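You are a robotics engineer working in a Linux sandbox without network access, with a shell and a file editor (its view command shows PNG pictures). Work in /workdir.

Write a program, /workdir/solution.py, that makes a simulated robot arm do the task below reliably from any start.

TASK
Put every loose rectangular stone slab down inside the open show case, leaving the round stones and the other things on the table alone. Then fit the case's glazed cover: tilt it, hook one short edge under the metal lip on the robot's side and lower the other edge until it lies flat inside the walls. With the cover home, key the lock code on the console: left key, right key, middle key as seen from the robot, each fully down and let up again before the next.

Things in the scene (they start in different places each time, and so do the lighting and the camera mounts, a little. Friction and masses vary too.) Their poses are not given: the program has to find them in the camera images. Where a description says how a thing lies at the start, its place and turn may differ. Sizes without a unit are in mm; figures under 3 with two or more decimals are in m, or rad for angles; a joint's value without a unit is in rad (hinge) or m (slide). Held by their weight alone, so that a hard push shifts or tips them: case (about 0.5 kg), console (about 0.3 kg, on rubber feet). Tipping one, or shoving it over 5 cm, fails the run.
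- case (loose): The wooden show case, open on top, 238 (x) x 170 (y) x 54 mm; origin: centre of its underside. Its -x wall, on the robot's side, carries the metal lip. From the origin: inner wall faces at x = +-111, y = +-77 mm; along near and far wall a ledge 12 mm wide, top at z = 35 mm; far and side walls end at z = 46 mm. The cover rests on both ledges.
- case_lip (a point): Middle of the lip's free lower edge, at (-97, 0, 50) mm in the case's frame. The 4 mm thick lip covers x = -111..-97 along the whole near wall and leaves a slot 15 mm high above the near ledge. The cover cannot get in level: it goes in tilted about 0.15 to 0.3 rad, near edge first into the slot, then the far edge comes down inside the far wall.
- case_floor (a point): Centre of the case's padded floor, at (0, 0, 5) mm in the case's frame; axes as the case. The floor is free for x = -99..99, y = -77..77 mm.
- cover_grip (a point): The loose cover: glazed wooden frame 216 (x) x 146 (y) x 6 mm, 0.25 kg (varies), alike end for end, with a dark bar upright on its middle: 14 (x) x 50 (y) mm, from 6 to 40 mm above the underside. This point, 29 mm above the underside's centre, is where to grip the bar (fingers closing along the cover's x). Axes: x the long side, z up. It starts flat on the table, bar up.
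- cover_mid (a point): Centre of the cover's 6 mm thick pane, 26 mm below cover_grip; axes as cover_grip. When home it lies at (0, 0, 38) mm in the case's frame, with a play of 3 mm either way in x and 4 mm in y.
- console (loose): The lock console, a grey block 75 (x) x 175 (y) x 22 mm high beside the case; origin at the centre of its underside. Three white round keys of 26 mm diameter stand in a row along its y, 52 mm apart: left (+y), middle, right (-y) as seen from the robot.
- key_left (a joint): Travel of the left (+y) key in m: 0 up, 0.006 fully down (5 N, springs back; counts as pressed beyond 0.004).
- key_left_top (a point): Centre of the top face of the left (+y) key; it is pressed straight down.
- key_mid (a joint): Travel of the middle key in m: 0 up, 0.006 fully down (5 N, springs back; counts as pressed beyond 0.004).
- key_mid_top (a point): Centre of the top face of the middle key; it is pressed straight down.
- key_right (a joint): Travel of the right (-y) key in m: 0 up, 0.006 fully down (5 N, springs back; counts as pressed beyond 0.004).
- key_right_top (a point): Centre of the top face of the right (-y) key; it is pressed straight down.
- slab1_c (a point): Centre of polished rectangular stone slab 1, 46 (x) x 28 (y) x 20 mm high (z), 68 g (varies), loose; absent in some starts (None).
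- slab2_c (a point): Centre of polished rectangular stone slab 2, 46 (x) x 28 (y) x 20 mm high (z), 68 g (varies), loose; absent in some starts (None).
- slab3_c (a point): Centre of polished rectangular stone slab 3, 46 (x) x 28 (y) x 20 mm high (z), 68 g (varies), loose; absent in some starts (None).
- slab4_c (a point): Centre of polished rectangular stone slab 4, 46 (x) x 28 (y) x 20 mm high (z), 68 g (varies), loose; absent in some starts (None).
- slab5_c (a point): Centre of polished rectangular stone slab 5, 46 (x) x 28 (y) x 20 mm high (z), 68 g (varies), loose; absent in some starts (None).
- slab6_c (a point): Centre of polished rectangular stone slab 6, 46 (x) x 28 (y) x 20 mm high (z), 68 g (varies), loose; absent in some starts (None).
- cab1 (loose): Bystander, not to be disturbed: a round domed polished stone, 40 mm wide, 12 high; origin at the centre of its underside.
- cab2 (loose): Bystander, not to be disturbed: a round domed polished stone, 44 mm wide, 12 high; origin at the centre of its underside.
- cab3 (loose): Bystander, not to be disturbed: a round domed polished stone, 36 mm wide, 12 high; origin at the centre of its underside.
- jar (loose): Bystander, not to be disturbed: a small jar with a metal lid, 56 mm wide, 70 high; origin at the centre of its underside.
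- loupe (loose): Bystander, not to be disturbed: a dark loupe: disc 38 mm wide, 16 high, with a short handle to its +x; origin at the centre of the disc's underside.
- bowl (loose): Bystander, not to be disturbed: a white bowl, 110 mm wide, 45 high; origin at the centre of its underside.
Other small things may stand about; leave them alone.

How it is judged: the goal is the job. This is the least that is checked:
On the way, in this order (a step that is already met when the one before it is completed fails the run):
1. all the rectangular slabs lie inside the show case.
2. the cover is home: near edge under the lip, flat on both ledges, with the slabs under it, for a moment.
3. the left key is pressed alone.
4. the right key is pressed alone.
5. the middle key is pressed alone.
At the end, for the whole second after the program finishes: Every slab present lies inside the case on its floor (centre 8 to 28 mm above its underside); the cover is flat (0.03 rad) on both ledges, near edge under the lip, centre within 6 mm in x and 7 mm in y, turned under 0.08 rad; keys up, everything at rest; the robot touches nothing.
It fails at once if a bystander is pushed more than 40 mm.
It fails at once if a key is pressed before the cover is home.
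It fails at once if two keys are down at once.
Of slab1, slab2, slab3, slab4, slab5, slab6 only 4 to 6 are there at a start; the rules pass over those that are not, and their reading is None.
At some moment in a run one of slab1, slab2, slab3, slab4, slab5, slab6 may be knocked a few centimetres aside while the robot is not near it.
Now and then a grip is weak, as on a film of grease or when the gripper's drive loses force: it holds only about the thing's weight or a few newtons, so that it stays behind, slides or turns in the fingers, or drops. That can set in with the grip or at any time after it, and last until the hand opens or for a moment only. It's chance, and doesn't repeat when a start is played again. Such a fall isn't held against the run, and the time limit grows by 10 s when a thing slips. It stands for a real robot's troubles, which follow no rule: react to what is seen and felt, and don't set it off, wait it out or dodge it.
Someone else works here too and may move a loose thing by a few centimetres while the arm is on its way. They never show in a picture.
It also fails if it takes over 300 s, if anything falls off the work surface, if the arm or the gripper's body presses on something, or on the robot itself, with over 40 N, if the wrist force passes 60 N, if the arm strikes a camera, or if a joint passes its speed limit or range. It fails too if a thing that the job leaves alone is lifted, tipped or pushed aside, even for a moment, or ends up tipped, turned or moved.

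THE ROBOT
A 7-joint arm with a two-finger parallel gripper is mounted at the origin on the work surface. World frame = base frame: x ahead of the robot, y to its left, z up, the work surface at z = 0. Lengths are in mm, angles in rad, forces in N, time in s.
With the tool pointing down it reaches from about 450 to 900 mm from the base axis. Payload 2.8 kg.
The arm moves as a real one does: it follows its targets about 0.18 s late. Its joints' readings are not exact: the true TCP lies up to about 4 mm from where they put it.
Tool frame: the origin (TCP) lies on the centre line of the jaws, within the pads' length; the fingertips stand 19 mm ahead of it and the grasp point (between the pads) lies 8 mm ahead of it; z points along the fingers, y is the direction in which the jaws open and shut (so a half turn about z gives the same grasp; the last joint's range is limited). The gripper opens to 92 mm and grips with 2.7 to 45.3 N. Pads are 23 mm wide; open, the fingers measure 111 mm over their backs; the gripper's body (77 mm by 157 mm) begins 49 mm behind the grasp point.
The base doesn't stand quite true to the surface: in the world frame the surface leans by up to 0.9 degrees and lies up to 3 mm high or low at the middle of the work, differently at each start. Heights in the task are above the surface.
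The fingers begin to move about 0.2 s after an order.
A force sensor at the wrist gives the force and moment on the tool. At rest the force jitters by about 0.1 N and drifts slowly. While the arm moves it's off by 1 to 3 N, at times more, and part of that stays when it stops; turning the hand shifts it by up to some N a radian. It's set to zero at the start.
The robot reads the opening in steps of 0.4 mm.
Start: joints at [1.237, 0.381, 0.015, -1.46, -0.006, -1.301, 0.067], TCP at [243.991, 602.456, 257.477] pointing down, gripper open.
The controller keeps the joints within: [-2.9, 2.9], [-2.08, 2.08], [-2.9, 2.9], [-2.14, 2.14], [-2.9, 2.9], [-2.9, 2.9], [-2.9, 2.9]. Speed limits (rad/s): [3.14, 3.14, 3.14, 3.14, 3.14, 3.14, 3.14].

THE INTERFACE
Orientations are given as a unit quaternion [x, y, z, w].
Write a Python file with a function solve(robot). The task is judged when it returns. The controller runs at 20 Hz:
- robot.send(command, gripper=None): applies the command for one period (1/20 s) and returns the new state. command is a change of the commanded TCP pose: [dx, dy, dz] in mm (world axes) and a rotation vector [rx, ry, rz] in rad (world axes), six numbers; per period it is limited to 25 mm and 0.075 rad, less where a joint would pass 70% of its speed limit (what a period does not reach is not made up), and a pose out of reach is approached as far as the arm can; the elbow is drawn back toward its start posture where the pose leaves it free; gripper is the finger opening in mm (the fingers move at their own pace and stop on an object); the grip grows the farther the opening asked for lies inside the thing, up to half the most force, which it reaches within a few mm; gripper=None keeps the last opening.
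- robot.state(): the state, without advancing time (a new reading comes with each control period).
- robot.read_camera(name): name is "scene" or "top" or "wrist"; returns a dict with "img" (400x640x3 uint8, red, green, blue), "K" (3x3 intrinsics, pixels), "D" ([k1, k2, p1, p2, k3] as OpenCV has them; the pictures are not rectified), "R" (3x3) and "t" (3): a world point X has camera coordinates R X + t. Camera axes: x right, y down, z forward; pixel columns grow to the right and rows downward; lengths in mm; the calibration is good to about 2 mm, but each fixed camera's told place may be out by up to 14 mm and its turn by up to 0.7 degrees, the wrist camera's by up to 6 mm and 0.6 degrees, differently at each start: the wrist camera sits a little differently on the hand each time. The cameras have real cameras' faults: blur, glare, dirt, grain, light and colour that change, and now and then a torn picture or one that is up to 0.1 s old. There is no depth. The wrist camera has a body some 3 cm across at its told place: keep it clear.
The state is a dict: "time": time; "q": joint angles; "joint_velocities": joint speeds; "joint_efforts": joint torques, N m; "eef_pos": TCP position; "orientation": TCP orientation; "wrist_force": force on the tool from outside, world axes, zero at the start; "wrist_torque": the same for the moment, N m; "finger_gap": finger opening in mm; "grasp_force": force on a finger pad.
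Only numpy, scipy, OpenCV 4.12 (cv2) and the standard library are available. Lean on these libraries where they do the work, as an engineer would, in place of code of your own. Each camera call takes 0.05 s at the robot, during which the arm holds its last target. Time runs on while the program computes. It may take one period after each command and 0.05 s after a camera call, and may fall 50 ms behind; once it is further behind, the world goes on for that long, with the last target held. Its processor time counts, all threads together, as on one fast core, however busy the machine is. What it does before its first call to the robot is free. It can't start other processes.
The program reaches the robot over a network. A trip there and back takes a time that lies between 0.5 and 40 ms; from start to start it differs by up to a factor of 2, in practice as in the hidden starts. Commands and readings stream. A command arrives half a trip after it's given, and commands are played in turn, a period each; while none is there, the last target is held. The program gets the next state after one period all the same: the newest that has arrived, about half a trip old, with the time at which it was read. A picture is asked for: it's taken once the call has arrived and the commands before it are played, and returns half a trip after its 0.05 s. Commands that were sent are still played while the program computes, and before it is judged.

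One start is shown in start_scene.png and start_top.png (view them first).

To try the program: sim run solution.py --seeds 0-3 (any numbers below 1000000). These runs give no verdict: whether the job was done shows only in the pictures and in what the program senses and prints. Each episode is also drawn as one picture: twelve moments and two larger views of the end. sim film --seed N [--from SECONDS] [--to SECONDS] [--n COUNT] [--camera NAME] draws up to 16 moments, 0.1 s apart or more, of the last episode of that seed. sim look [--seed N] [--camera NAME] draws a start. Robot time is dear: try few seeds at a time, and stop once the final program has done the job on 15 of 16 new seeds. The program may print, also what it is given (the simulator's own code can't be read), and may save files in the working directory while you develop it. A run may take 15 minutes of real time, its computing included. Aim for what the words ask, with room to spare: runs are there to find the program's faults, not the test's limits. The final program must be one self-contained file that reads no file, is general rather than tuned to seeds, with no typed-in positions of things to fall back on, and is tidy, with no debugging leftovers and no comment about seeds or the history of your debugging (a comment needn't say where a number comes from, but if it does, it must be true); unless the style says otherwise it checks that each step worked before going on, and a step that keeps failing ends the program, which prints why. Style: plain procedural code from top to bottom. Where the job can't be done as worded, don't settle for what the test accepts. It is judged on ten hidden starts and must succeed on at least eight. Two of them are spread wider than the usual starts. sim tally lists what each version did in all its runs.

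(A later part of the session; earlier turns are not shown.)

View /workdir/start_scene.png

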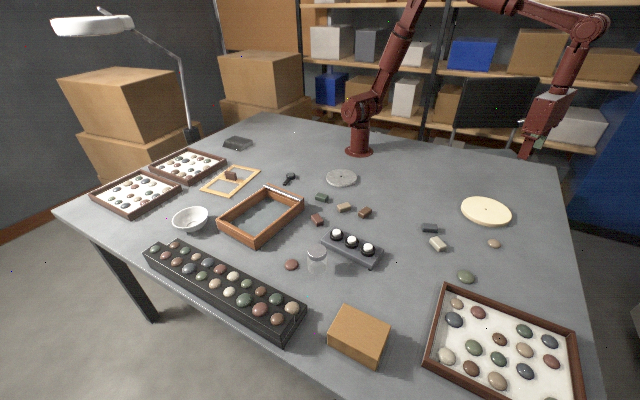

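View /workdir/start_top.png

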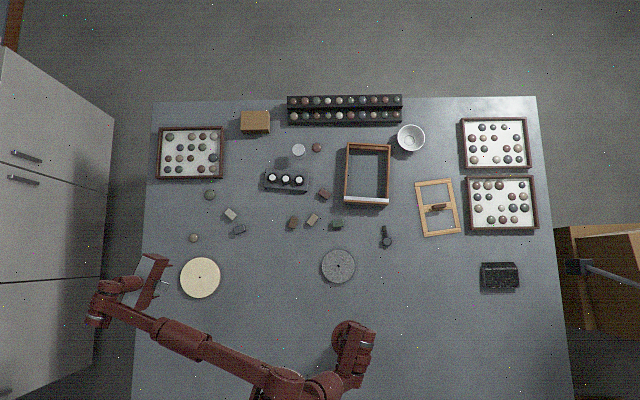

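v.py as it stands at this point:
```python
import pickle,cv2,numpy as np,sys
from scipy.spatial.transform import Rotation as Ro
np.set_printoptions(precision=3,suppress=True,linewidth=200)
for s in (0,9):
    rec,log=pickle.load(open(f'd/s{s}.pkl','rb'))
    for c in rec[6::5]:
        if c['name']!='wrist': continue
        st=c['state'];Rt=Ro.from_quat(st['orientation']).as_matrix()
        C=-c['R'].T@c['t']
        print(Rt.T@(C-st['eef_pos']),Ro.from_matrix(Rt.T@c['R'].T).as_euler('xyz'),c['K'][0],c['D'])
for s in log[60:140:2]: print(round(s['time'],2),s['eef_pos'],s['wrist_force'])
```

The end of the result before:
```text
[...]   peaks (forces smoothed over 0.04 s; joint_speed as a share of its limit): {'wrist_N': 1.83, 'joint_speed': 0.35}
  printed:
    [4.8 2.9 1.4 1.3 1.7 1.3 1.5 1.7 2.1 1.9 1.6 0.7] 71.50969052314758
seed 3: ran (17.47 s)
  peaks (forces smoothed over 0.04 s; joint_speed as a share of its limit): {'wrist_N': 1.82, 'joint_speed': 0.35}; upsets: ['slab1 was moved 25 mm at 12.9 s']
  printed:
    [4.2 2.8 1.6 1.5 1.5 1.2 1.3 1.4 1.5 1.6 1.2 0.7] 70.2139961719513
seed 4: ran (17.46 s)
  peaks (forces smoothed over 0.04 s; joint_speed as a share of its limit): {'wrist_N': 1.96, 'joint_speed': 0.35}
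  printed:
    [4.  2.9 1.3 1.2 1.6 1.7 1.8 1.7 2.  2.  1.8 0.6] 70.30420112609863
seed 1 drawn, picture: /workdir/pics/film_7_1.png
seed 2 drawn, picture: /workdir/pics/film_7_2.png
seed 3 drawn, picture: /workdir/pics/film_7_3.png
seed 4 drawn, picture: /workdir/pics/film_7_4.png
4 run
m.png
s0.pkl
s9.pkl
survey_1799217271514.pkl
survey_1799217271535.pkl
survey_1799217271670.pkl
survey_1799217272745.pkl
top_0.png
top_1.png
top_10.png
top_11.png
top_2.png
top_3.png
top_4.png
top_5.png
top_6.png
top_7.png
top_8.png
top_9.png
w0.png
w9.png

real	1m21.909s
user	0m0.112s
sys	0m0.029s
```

```bash
cd /workdir; i=0; for f in d/survey_*; do mv $f d/a$i.pkl; i=$((i+1)); done; cat > v.py <<'E'
import pickle,cv2,numpy as np,sys
for s in range(4):
    rec,log=pickle.load(open(f'd/a{s}.pkl','rb'))
    ims=[c['img'][...,::-1] for c in rec]
    cv2.imwrite(f'd/w{s}.png',np.vstack([np.hstack(ims[i:i+3]) for i in range(0,12,3)]))
E
python3 v.py
```

View /workdir/d/w0.png

View /workdir/d/w1.png

View /workdir/d/w2.png

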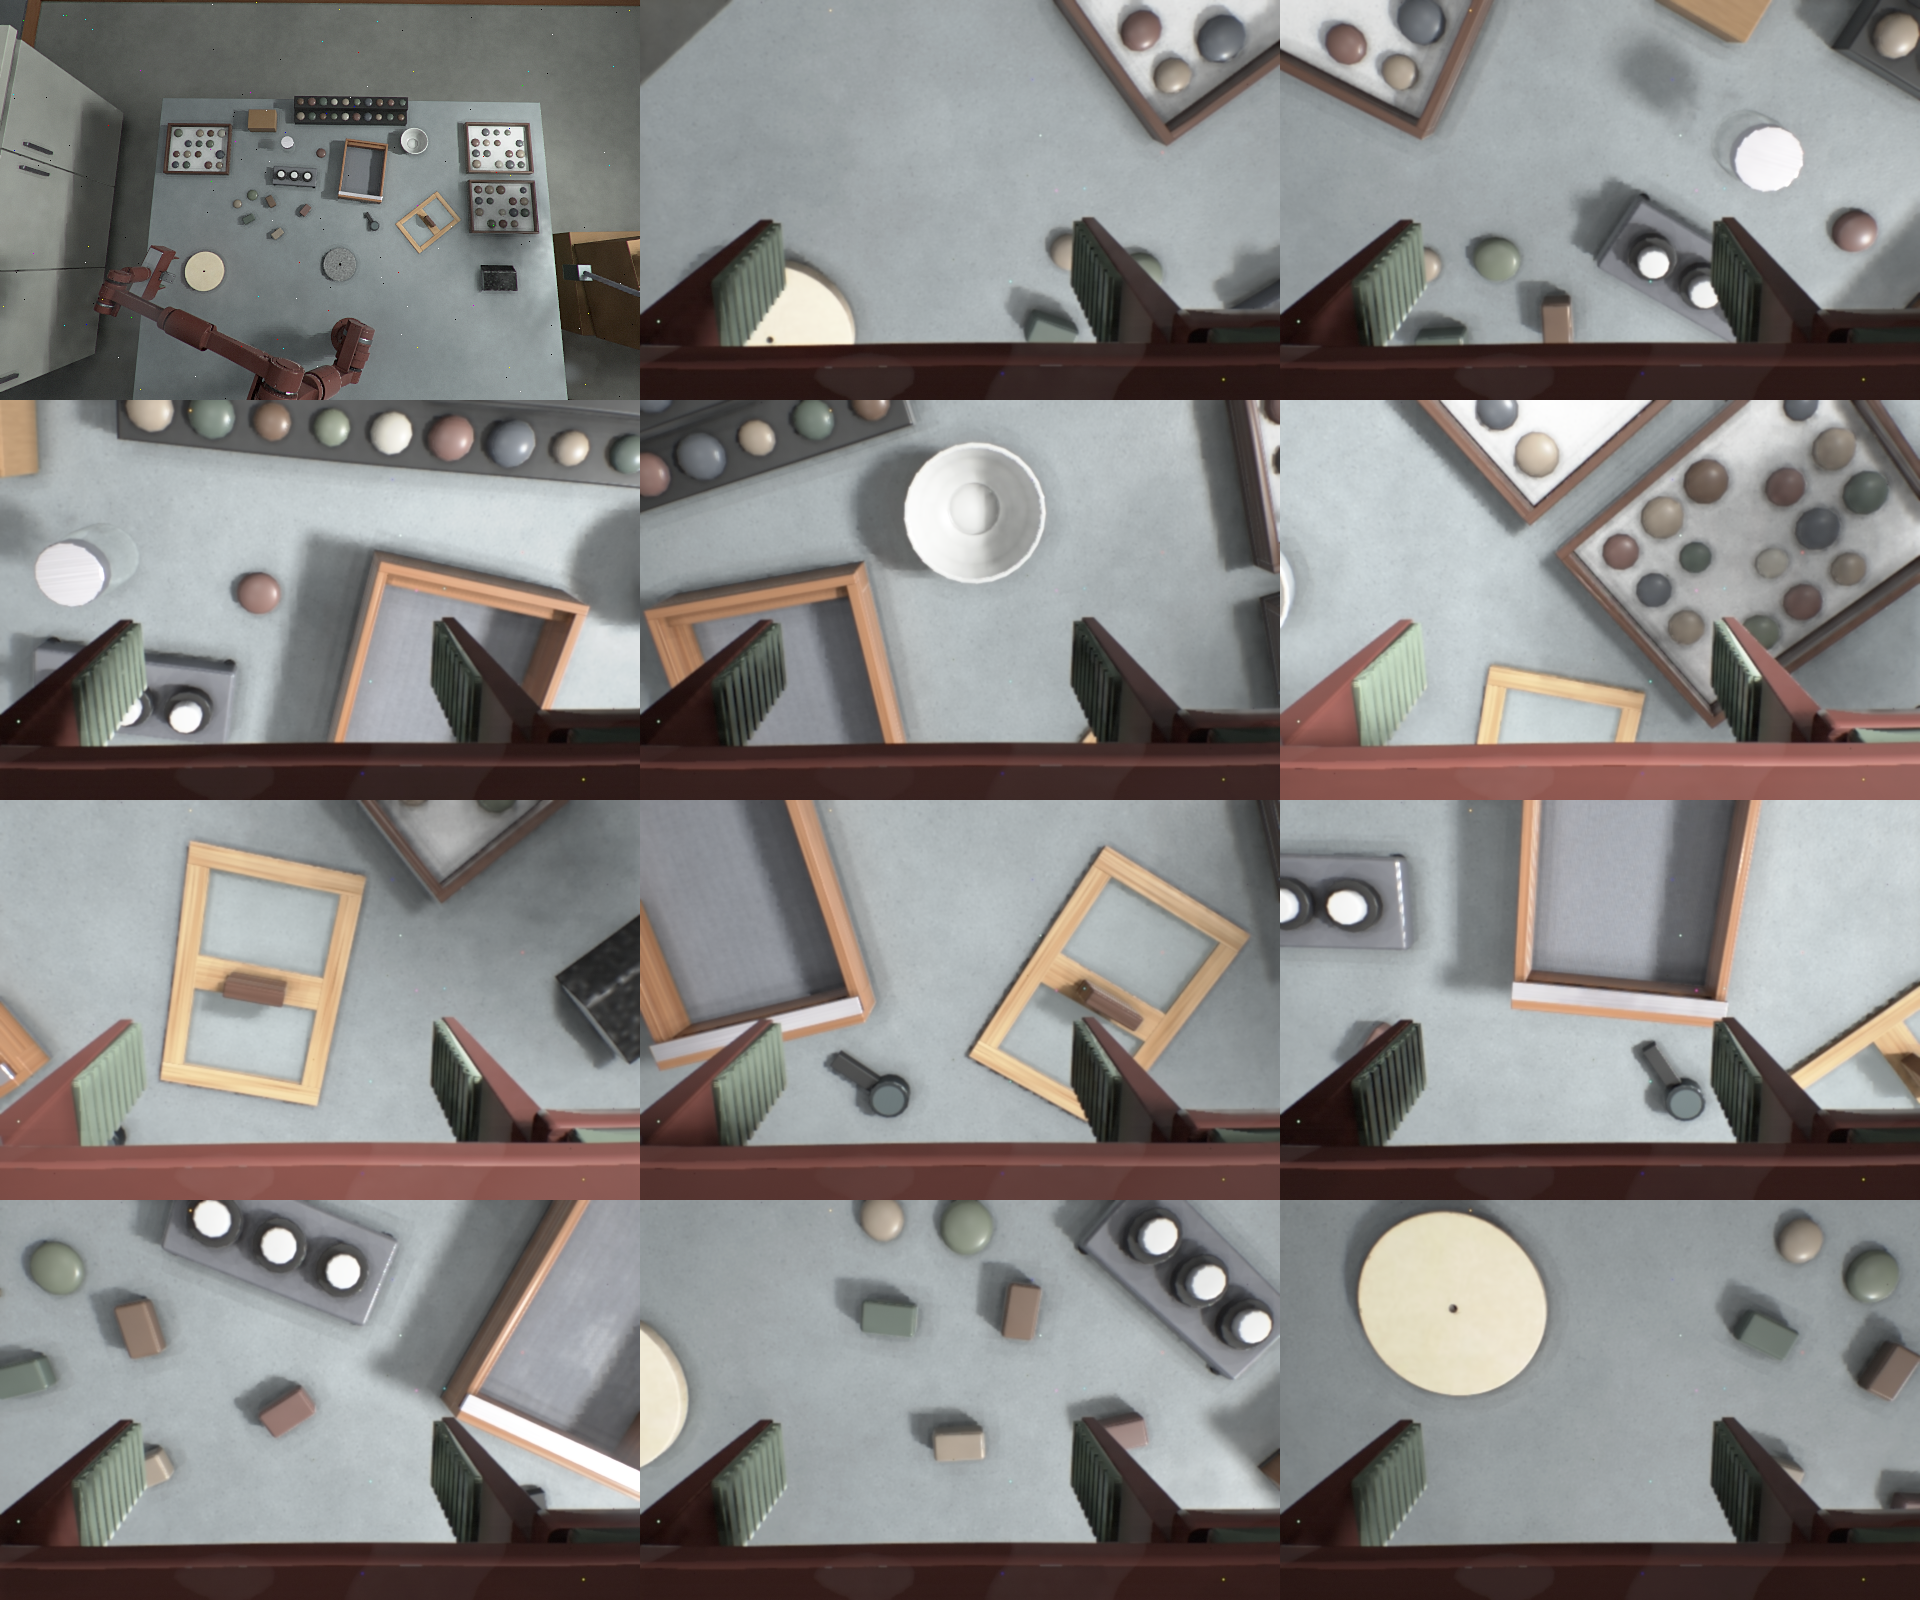

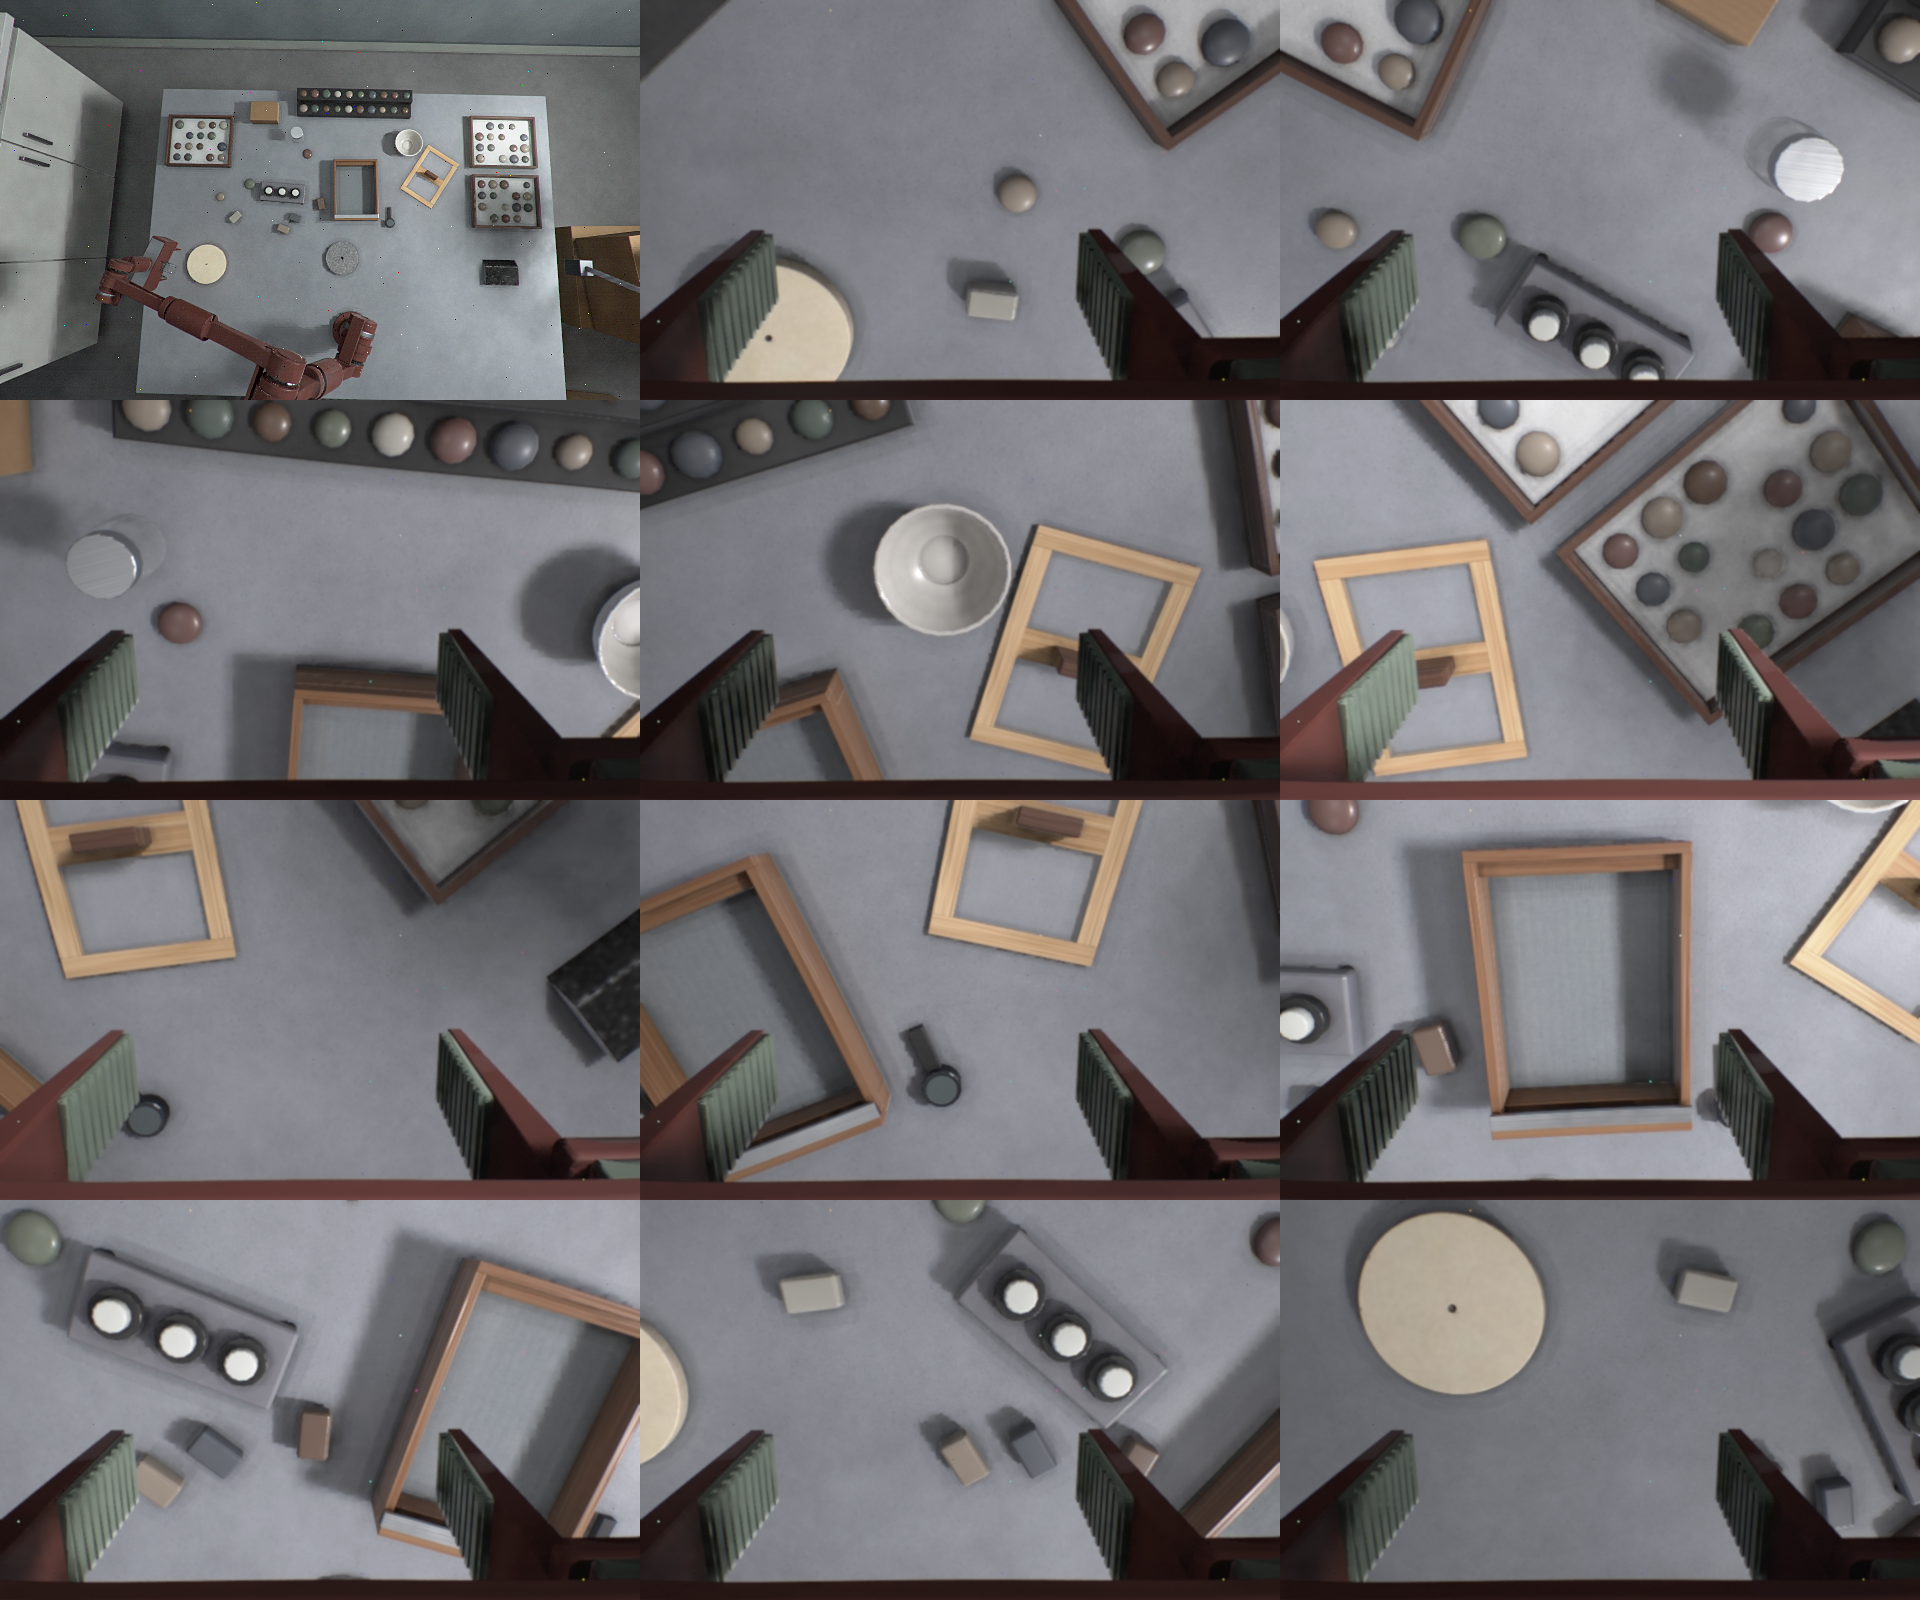

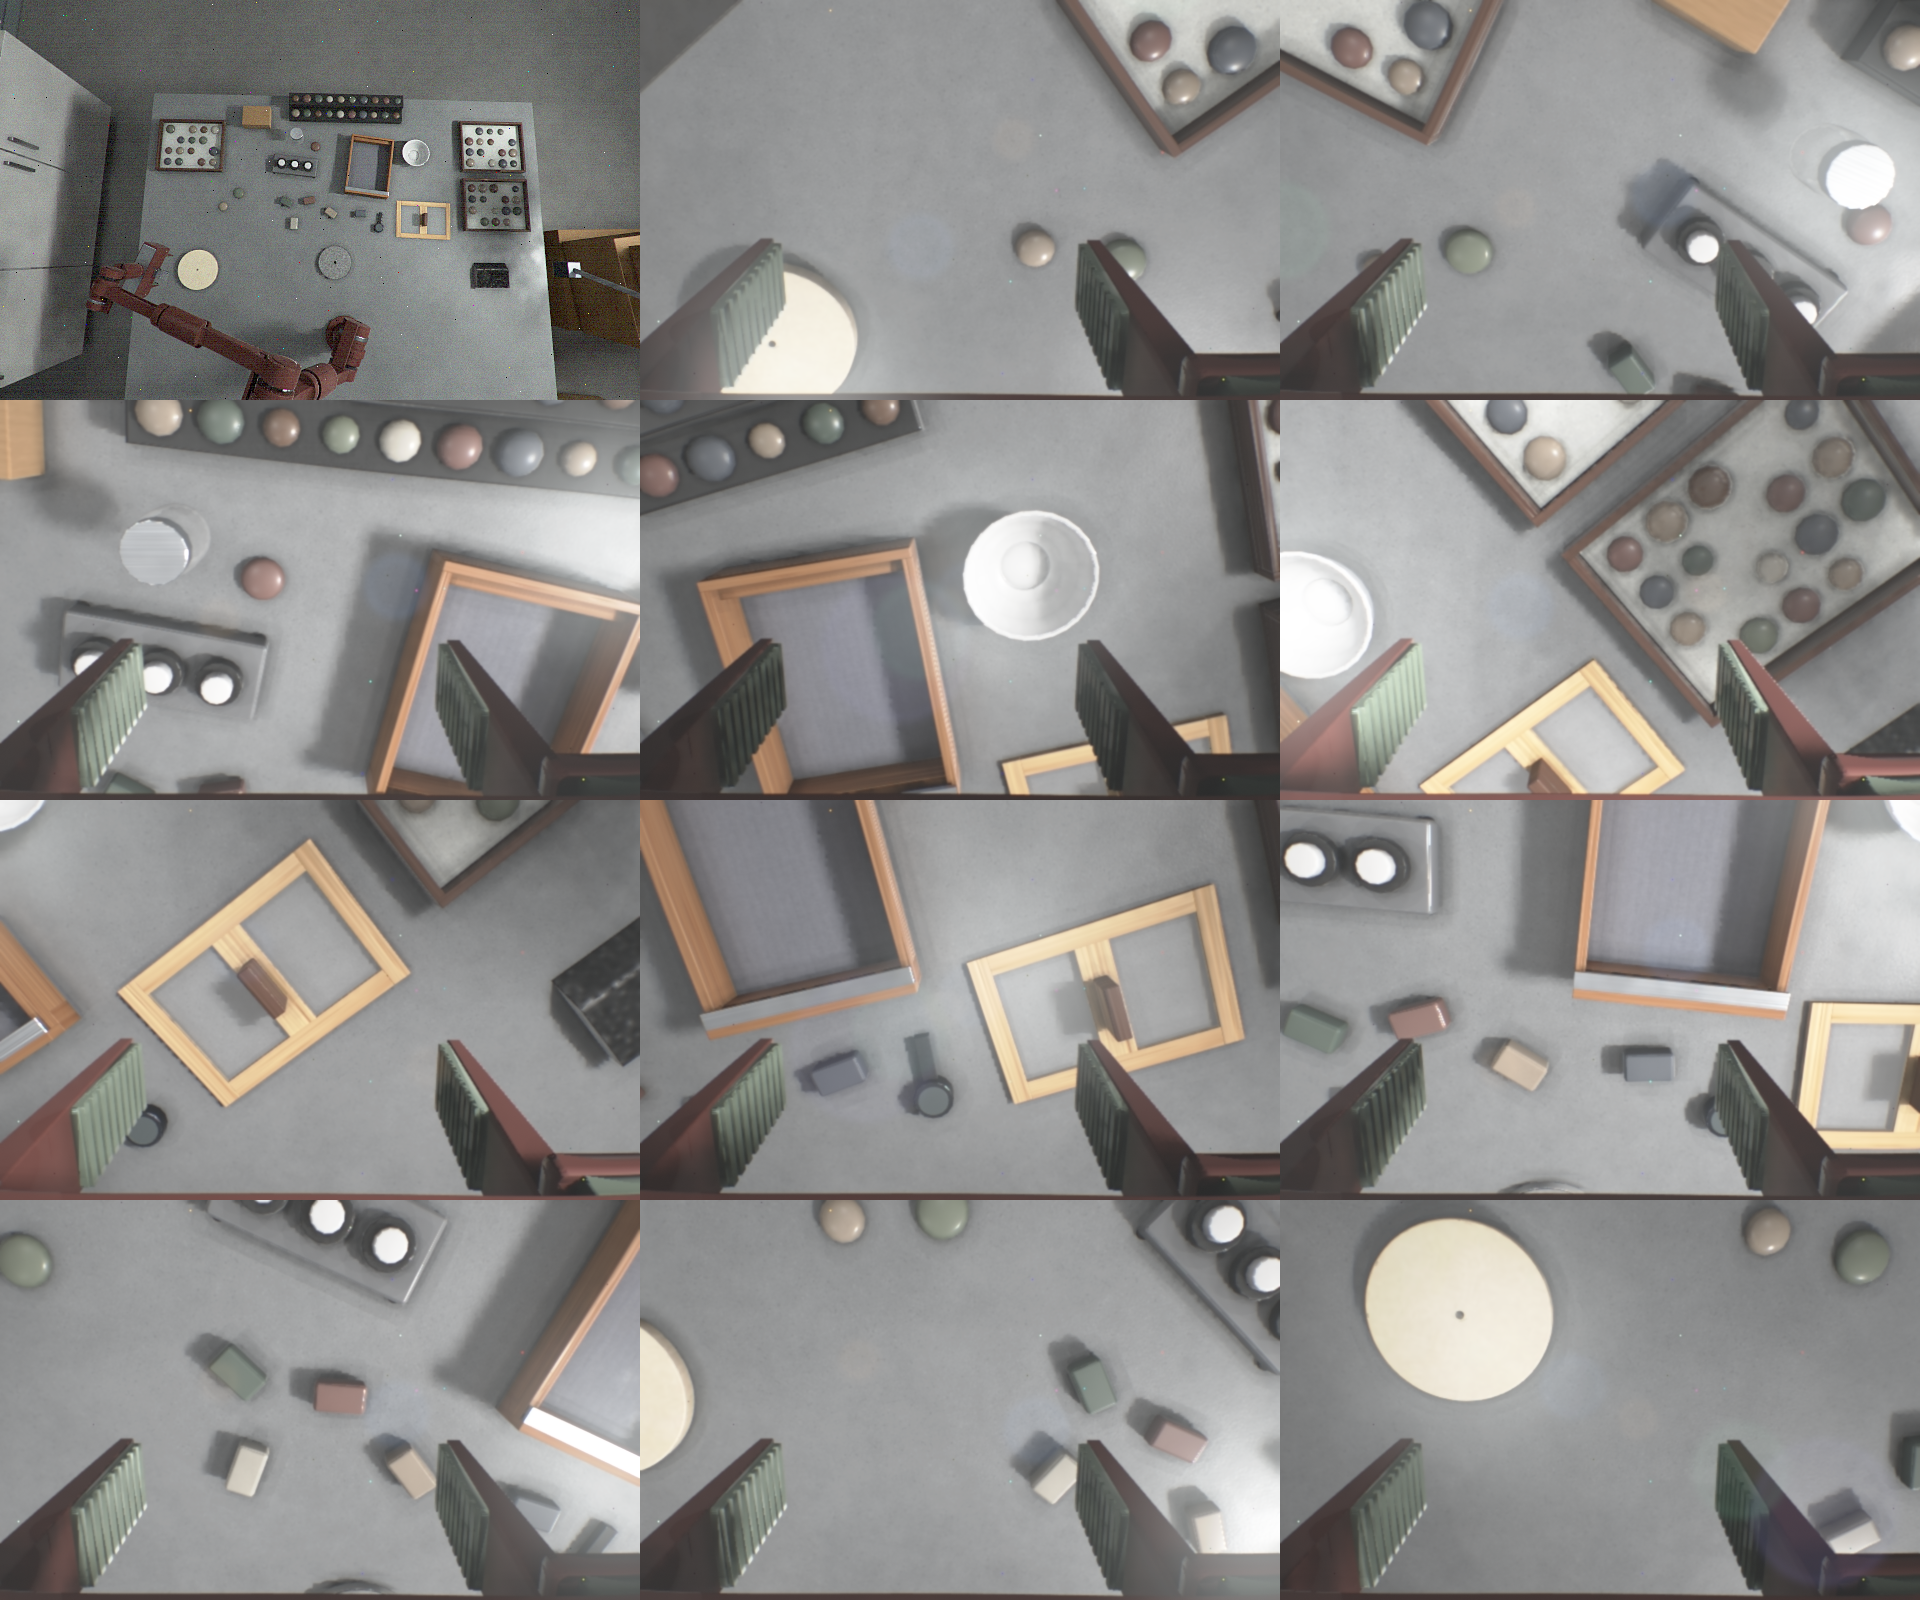

